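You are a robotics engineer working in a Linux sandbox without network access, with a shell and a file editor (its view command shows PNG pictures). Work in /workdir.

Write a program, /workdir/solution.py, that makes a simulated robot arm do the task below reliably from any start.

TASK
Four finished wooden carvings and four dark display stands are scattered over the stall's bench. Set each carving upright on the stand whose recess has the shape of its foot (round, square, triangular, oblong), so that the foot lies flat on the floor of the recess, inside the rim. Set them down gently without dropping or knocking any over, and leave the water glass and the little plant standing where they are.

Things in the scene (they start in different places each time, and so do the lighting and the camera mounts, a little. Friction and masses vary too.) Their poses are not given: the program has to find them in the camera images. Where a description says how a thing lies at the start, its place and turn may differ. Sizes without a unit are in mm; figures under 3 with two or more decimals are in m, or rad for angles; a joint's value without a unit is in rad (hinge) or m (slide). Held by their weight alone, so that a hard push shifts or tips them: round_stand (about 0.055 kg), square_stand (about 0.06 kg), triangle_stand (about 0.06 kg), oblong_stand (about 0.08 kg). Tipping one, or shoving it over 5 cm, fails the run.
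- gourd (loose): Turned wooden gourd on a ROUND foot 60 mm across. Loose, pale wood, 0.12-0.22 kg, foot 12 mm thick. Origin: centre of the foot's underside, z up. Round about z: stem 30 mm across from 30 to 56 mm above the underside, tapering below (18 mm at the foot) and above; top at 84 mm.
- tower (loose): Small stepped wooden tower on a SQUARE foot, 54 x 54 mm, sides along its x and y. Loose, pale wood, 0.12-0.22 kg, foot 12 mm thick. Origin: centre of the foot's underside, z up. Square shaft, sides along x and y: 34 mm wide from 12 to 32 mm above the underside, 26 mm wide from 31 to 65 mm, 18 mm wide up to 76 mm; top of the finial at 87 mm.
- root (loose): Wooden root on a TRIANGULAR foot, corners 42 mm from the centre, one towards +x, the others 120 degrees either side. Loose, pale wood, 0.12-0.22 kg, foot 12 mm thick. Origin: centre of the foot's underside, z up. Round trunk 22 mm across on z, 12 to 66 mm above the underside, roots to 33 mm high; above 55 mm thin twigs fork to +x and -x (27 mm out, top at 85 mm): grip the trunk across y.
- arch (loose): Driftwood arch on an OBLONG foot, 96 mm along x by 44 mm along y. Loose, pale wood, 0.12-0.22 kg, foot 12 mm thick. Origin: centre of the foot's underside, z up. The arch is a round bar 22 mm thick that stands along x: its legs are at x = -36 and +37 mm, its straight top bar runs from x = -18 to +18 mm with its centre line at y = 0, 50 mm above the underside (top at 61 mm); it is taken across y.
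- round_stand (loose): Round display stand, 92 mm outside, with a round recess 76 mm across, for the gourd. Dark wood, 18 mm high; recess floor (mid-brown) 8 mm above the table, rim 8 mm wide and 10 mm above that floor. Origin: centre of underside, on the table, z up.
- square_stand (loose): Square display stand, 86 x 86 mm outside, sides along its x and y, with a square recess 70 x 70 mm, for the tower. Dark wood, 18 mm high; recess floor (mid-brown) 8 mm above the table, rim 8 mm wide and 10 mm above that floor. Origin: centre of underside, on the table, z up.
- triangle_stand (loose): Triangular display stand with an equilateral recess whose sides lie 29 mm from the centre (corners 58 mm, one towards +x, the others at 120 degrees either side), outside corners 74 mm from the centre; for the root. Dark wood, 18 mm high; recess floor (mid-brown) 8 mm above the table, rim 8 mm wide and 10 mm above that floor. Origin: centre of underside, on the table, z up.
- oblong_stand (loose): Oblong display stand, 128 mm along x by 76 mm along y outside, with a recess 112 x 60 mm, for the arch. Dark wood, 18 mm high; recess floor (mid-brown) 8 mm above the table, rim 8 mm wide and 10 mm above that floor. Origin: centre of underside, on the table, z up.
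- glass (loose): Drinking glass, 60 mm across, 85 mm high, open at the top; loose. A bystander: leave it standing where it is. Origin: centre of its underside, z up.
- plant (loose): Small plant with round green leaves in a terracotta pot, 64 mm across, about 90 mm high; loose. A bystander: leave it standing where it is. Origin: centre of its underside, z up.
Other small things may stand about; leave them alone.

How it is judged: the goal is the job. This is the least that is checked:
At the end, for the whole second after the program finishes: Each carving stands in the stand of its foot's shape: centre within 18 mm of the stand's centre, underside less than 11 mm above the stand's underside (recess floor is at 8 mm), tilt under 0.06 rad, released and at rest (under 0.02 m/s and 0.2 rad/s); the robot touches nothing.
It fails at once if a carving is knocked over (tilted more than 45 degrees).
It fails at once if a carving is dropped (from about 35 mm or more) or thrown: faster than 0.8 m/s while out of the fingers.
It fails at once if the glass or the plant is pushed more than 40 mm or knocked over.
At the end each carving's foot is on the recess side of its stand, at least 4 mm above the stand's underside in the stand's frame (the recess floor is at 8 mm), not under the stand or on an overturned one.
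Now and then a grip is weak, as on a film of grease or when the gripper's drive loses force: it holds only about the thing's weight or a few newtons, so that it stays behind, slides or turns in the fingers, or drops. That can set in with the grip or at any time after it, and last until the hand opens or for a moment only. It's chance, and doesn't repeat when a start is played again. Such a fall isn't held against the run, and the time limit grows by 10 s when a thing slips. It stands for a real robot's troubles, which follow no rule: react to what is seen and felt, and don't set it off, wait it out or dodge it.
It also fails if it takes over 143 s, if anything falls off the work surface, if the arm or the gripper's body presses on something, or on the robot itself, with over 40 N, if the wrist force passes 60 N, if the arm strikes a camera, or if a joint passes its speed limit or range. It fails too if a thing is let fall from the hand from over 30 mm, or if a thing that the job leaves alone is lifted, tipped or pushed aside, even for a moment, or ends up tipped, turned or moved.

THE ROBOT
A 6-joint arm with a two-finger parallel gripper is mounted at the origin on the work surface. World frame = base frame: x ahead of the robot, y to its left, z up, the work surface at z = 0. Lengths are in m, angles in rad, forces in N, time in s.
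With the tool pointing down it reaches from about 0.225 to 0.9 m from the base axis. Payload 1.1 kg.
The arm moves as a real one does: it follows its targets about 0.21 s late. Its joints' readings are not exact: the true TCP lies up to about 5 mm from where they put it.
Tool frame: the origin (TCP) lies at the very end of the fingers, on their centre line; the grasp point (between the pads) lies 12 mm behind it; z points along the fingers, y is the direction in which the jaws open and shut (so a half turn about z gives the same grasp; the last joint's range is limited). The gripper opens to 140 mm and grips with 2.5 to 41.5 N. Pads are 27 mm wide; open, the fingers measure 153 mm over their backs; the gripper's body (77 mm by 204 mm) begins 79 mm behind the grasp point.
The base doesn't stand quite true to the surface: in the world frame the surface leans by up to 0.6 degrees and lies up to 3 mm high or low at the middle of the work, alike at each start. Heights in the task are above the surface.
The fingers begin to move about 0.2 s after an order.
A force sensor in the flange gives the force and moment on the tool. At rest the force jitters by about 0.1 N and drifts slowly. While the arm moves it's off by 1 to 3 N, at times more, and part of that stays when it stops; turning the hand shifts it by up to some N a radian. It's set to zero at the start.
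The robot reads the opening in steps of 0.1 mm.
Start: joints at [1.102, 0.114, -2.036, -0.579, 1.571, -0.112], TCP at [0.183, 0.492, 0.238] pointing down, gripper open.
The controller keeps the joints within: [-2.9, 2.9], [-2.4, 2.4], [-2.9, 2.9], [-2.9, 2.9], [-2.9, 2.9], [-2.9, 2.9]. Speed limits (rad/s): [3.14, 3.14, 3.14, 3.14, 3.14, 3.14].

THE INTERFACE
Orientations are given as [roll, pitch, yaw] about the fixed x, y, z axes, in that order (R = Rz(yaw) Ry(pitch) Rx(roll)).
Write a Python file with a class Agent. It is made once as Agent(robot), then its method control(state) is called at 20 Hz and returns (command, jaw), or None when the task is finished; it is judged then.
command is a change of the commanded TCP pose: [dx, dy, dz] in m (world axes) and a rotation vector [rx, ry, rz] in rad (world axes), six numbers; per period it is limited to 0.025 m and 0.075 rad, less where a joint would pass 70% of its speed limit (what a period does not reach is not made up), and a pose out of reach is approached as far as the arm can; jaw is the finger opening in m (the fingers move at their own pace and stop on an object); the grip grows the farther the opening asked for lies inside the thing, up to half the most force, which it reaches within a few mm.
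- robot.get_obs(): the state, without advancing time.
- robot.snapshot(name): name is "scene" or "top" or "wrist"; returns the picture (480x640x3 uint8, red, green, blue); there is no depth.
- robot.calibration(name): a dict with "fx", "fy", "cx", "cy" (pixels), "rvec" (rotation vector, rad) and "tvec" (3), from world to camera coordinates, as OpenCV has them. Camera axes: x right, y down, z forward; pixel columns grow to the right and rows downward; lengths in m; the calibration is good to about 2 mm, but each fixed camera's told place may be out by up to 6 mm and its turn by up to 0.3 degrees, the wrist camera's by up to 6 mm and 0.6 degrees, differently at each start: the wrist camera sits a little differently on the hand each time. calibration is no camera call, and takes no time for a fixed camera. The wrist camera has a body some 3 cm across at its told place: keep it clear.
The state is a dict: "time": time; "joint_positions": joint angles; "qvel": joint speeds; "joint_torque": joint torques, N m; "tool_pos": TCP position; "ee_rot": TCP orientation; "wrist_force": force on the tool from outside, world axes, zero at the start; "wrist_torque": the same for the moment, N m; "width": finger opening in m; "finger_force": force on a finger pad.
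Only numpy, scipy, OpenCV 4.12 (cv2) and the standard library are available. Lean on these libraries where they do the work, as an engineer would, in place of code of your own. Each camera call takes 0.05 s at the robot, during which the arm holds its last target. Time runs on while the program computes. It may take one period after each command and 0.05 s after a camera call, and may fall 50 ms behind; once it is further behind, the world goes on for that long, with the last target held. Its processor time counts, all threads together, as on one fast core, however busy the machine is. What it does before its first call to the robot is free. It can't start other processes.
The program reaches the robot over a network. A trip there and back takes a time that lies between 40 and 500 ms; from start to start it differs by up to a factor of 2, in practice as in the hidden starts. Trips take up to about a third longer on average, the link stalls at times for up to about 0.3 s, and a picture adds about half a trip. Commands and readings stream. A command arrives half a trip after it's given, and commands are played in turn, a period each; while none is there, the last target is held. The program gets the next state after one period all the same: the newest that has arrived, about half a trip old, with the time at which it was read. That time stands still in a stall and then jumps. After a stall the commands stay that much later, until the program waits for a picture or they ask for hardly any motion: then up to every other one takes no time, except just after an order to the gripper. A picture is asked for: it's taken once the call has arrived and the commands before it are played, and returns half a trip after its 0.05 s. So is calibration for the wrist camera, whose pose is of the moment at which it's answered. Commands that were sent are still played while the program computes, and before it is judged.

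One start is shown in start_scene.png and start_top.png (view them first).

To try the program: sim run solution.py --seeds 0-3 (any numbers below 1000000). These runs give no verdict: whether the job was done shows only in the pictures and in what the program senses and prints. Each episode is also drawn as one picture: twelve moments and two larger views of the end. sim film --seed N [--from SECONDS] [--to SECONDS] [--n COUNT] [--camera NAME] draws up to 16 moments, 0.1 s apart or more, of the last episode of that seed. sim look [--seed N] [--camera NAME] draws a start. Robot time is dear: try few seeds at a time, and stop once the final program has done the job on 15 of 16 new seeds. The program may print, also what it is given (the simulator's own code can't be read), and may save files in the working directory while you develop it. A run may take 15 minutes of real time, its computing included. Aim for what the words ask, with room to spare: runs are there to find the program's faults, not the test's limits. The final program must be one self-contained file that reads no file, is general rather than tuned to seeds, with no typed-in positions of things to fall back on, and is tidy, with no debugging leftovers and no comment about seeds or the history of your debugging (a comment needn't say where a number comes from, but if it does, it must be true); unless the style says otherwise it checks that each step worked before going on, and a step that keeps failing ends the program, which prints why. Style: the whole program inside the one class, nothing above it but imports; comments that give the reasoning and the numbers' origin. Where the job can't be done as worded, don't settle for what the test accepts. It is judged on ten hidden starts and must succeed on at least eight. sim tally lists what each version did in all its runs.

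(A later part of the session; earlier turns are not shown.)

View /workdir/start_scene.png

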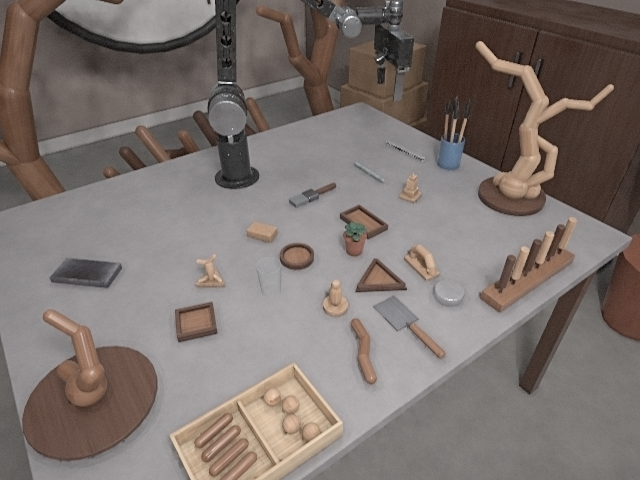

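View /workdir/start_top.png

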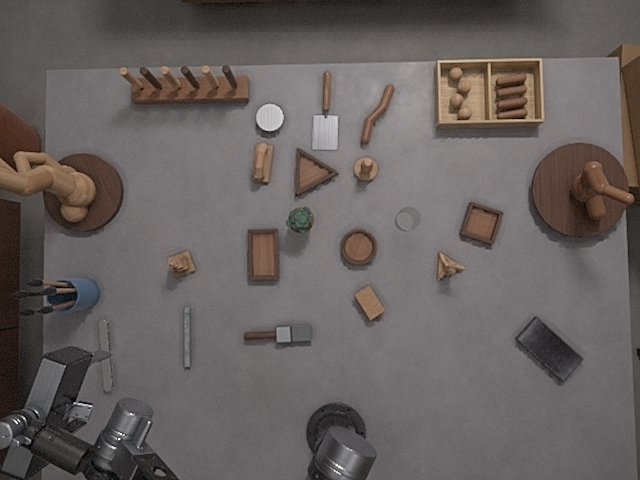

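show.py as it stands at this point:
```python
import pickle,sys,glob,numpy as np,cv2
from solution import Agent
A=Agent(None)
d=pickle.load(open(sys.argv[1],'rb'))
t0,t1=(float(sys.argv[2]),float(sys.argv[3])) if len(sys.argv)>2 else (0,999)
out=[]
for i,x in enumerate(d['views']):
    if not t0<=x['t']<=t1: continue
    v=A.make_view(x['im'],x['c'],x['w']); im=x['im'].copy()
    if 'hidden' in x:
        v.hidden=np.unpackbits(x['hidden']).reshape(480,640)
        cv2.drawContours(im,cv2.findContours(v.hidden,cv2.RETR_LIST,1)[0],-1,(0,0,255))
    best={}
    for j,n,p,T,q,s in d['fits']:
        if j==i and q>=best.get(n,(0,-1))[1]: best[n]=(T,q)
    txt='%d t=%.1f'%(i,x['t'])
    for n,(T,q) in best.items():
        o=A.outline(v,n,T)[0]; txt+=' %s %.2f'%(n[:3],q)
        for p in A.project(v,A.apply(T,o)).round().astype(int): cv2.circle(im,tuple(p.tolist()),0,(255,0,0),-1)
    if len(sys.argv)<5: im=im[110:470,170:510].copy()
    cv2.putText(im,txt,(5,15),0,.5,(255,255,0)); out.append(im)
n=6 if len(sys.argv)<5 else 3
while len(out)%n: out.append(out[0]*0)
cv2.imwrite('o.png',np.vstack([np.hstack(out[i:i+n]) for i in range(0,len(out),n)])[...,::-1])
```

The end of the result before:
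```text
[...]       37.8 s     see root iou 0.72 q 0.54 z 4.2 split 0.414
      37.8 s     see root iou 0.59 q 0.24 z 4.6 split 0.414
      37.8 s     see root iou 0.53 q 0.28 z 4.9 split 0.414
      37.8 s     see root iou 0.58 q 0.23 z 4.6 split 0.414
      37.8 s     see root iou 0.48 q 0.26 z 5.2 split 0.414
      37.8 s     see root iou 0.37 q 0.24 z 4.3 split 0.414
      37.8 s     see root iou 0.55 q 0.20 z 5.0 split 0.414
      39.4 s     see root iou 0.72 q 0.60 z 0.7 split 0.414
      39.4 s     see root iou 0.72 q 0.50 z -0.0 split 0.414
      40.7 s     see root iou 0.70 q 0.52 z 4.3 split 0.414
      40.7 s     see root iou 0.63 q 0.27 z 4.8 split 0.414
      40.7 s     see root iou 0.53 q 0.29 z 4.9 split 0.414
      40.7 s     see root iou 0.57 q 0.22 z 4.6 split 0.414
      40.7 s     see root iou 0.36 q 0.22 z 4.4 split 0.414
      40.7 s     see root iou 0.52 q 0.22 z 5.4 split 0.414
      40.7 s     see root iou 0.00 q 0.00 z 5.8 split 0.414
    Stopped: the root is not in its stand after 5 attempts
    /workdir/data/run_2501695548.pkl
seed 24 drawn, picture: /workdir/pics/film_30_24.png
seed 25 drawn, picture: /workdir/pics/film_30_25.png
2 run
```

```bash
cd /workdir; python3 show.py data/run_2501695548.pkl 19 34 full; sim film --seed 25 --from 18.3 --to 19.1 --n 8 --camera wrist
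```

View /workdir/o.png

View /workdir/pics/part_4_25.png

```text
picture: /workdir/pics/part_4_25.png
```

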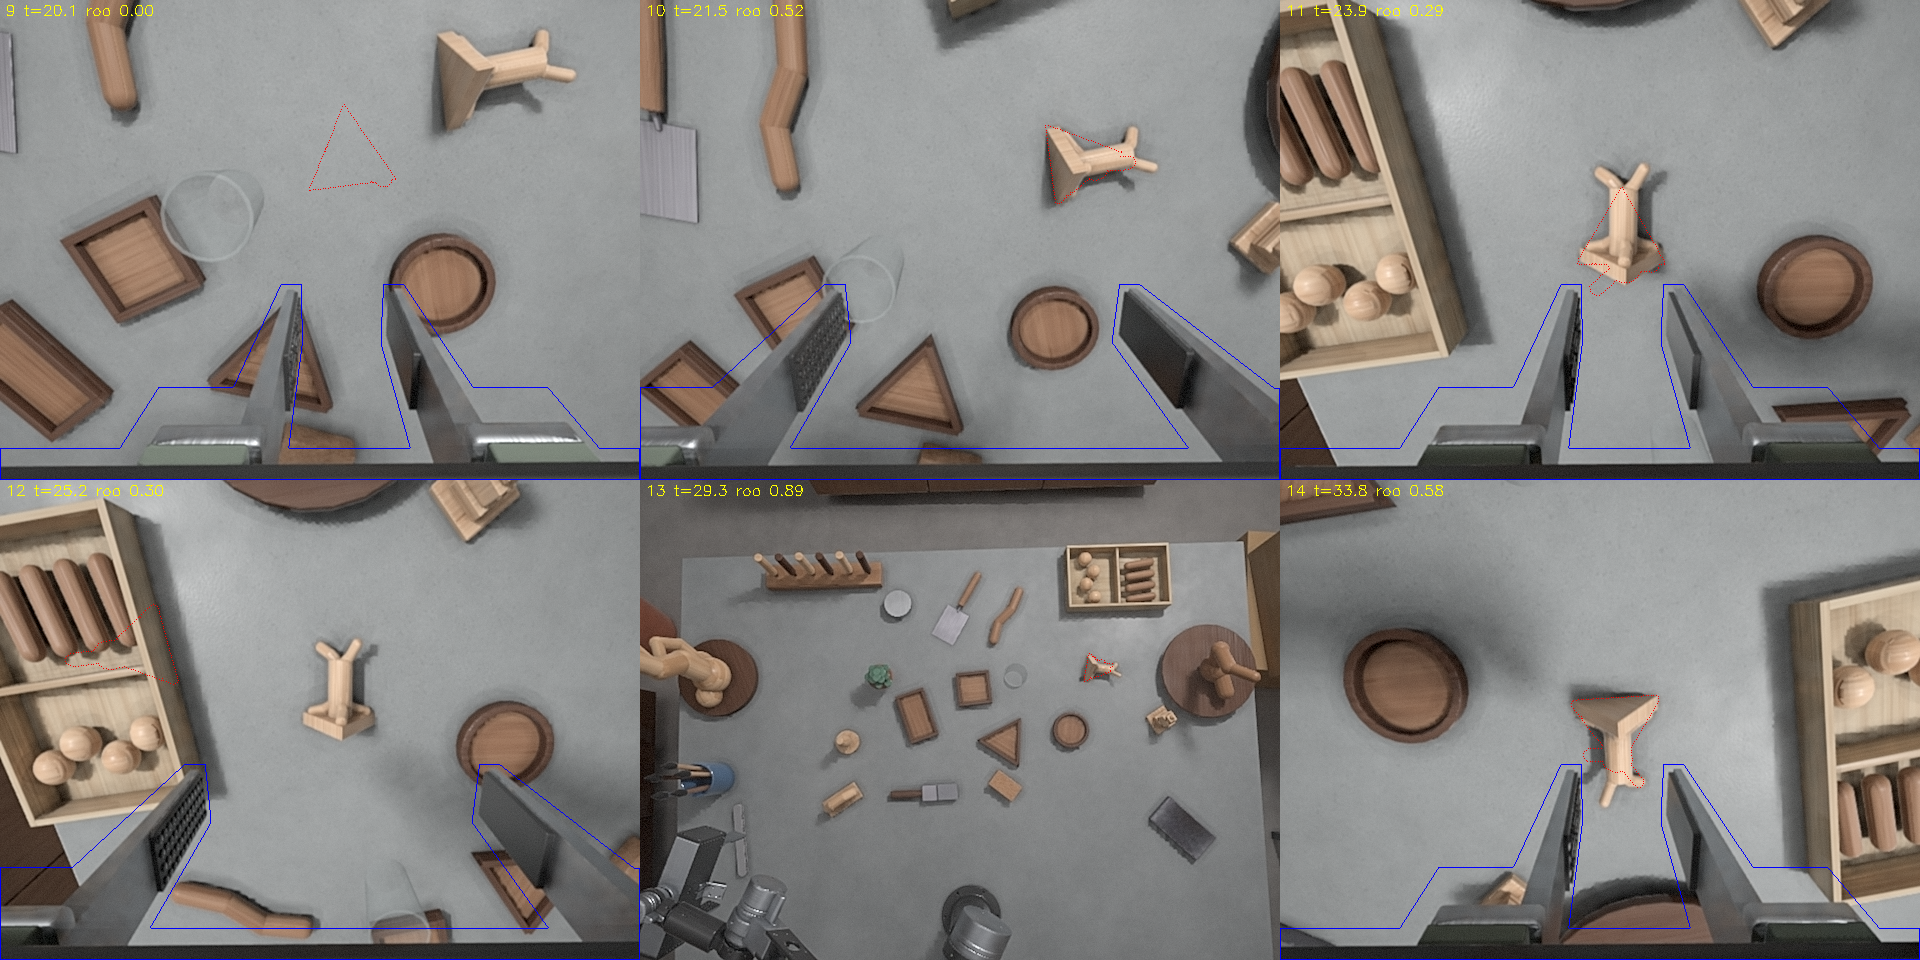

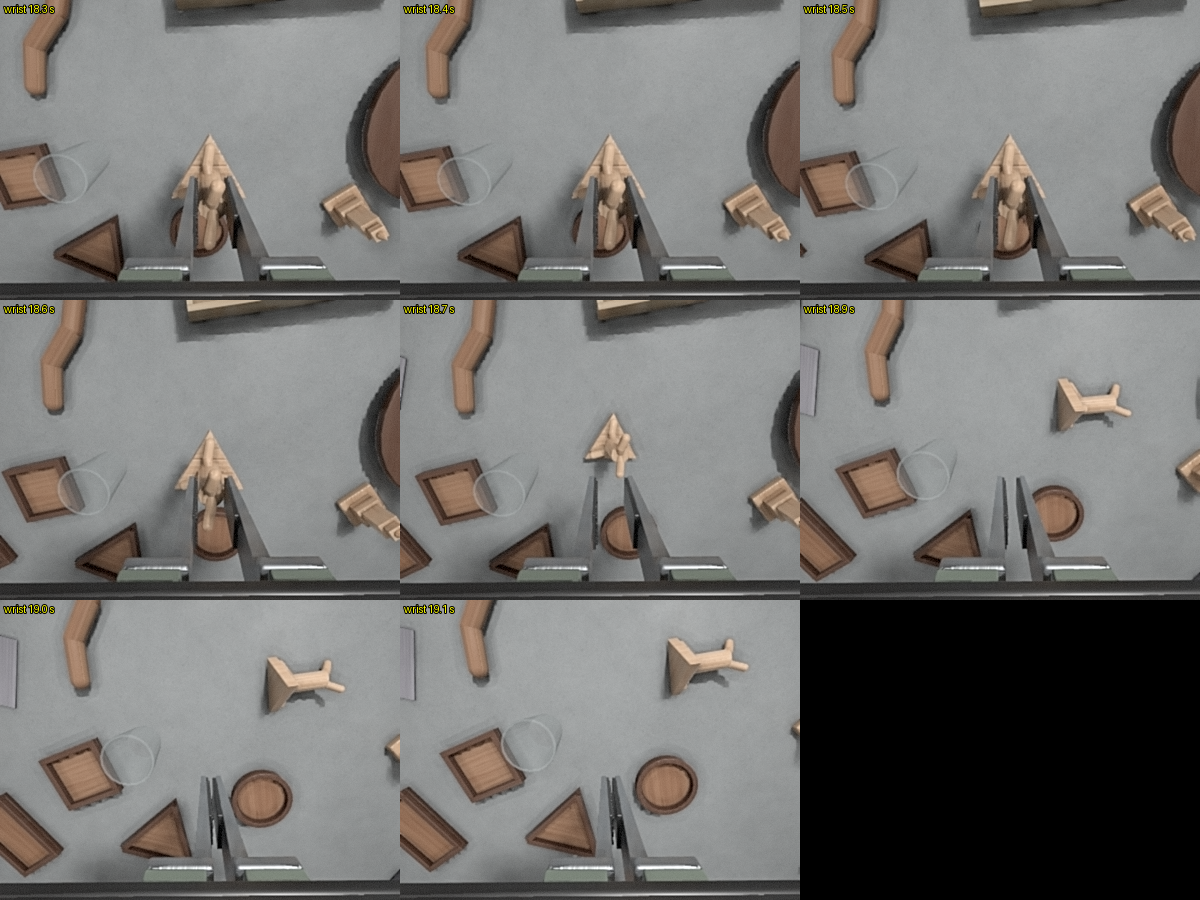

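```bash
cd /workdir; python3 mkdev.py 0; sim run dev.py --seeds 30-37 | grep -v drawn
```

```text
seed 30: ran (91.14 s, 0.41 s of it while the program computed)
  peaks (forces smoothed over 0.04 s; joint_speed as a share of its limit): {'wrist_N': 10.68, 'joint_speed': 0.46}
  printed:
      11.6 s  found all four pairs; wrist camera corrected by [-4.6 -1.4] mm
      27.0 s  gourd: touched down +3.2 mm from the expected height
      28.9 s  gourd: 6.5 mm from the rim, lean 0.000 rad
      34.5 s  arch: the grip is weak
      53.0 s  arch: touched down -3.0 mm from the expected height
      54.9 s  arch: 6.4 mm from the rim, lean 0.000 rad
      69.9 s  root: touched down -0.2 mm from the expected height
      71.8 s  root: 5.3 mm from the rim, lean 0.000 rad
      87.7 s  tower: touched down -2.8 mm from the expected height
      89.7 s  tower: 5.8 mm from the rim, lean 0.000 rad
      89.7 s  all four carvings stand in their stands
    /workdir/data/run_2891181144.pkl
seed 31: ran (81.47 s, 0.46 s of it while the program computed)
  peaks (forces smoothed over 0.04 s; joint_speed as a share of its limit): {'wrist_N': 9.3, 'joint_speed': 0.54}
  printed:
      11.7 s  found all four pairs; wrist camera corrected by [0.8 5.3] mm
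      26.8 s  root: touched down +1.3 mm from the expected height
      28.6 s  root: 5.9 mm from the rim, lean 0.000 rad
      42.7 s  arch: touched down -0.7 mm from the expected height
      44.7 s  arch: 6.4 mm from the rim, lean 0.000 rad
      60.8 s  tower: touched down -1.2 mm from the expected height
      62.8 s  tower: 6.0 mm from the rim, lean 0.000 rad
      78.1 s  gourd: touched down +0.8 mm from the expected height
      80.1 s  gourd: 5.2 mm from the rim, lean 0.000 rad
      80.1 s  all four carvings stand in their stands
    /workdir/data/run_2861007941.pkl
seed 32: ran (77.89 s, 0.79 s of it while the program computed)
  peaks (forces smoothed over 0.04 s; joint_speed as a share of its limit): {'wrist_N': 9.12, 'joint_speed': 0.38}
  printed:
      11.6 s  found all four pairs; wrist camera corrected by [-2.5 -2. ] mm
      26.3 s  gourd: touched down +1.0 mm from the expected height
      28.1 s  gourd: 6.3 mm from the rim, lean 0.000 rad
      40.3 s  root: it has shifted in the fingers; allowing for that
      42.0 s  root: touched down +9.9 mm from the expected height
      44.0 s  root: 4.4 mm from the rim, lean 0.000 rad
      54.6 s  arch: it has shifted in the fingers; allowing for that
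      58.4 s  arch: touched down +8.8 mm from the expected height
      60.3 s  arch: 6.7 mm from the rim, lean 0.000 rad
      74.7 s  tower: touched down +0.7 mm from the expected height
      76.5 s  tower: 7.4 mm from the rim, lean 0.000 rad
      76.5 s  all four carvings stand in their stands
    /workdir/data/run_2859336410.pkl
seed 33: ran (76.23 s, 0.37 s of it while the program computed)
  peaks (forces smoothed over 0.04 s; joint_speed as a share of its limit): {'wrist_N': 8.15, 'joint_speed': 0.4}
  printed:
      11.0 s  found all four pairs; wrist camera corrected by [ 4.5 -0.7] mm
      24.6 s  tower: touched down +1.5 mm from the expected height
      26.4 s  tower: 7.0 mm from the rim, lean 0.000 rad
      37.8 s  root: it has shifted in the fingers; allowing for that
      39.5 s  root: touched down +8.4 mm from the expected height
      41.5 s  root: 5.3 mm from the rim, lean 0.024 rad
      56.9 s  arch: touched down -1.8 mm from the expected height
      58.8 s  arch: 6.8 mm from the rim, lean 0.000 rad
      73.0 s  gourd: touched down +2.7 mm from the expected height
      74.8 s  gourd: 6.8 mm from the rim, lean 0.000 rad
      74.8 s  all four carvings stand in their stands
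    /workdir/data/run_2856831012.pkl
seed 34: ran (80.84 s, 0.49 s of it while the program computed)
  peaks (forces smoothed over 0.04 s; joint_speed as a share of its limit): {'wrist_N': 17.33, 'joint_speed': 0.42}
  printed:
      11.5 s  found all four pairs; wrist camera corrected by [-7.4 -1.6] mm
      25.1 s  tower: touched down +2.3 mm from the expected height
      26.9 s  tower: 7.1 mm from the rim, lean 0.000 rad
      42.0 s  root: touched down +2.3 mm from the expected height
      43.9 s  root: 6.9 mm from the rim, lean 0.011 rad
      60.3 s  arch: touched down -4.2 mm from the expected height
      62.3 s  arch: 6.2 mm from the rim, lean 0.000 rad
      77.4 s  gourd: touched down -0.9 mm from the expected height
      79.5 s  gourd: 5.1 mm from the rim, lean 0.000 rad
      79.5 s  all four carvings stand in their stands
    /workdir/data/run_3024365693.pkl
seed 35: ran (81.65 s, 0.51 s of it while the program computed)
  peaks (forces smoothed over 0.04 s; joint_speed as a share of its limit): {'wrist_N': 9.29, 'joint_speed': 0.39}
  printed:
      11.2 s  found all four pairs; wrist camera corrected by [-6.2 -0.1] mm
      27.2 s  arch: touched down -1.6 mm from the expected height
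      29.1 s  arch: 6.9 mm from the rim, lean 0.000 rad
      43.1 s  gourd: touched down +2.2 mm from the expected height
      45.1 s  gourd: 6.3 mm from the rim, lean 0.000 rad
      60.9 s  tower: touched down -0.2 mm from the expected height
      62.8 s  tower: 7.1 mm from the rim, lean 0.000 rad
      78.3 s  root: touched down +4.3 mm from the expected height
      80.2 s  root: 6.0 mm from the rim, lean 0.000 rad
      80.2 s  all four carvings stand in their stands
    /workdir/data/run_3037950472.pkl
seed 36: ran (79.49 s, 0.64 s of it while the program computed)
  peaks (forces smoothed over 0.04 s; joint_speed as a share of its limit): {'wrist_N': 6.75, 'joint_speed': 0.4}
  printed:
      12.3 s  found all four pairs; wrist camera corrected by [0.3 1.4] mm
      26.6 s  arch: touched down -0.4 mm from the expected height
      28.6 s  arch: 7.1 mm from the rim, lean 0.000 rad
      45.3 s  gourd: touched down +1.3 mm from the expected height
      47.3 s  gourd: 7.4 mm from the rim, lean 0.000 rad
      60.9 s  tower: touched down -0.3 mm from the expected height
      62.8 s  tower: 7.0 mm from the rim, lean 0.000 rad
      72.3 s  root: it has shifted in the fingers; allowing for that
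      76.1 s  root: touched down +8.4 mm from the expected height
      78.1 s  root: 5.4 mm from the rim, lean 0.000 rad
      78.1 s  all four carvings stand in their stands
    /workdir/data/run_3028833705.pkl
seed 37: ran (98.62 s, 0.82 s of it while the program computed)
  peaks (forces smoothed over 0.04 s; joint_speed as a share of its limit): {'wrist_N': 13.59, 'joint_speed': 0.5}
  printed:
      11.7 s  found all four pairs; wrist camera corrected by [-1.8 -1.6] mm
      25.1 s  gourd: touched down +0.2 mm from the expected height
      27.2 s  gourd: 6.5 mm from the rim, lean 0.000 rad
      32.6 s  tower: the grip is weak
      39.6 s  tower: the grip is weak
      56.9 s  tower: touched down +0.0 mm from the expected height
      58.8 s  tower: 7.7 mm from the rim, lean 0.000 rad
      72.0 s  root: it has shifted in the fingers; allowing for that
      77.3 s  root: touched down -5.7 mm from the expected height
      79.2 s  root: 7.3 mm from the rim, lean 0.000 rad
      93.3 s  arch: touched down +7.8 mm from the expected height
      97.2 s  arch: 6.8 mm from the rim, lean 0.000 rad
      97.2 s  all four carvings stand in their stands
    /workdir/data/run_3101393597.pkl
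8 run
```

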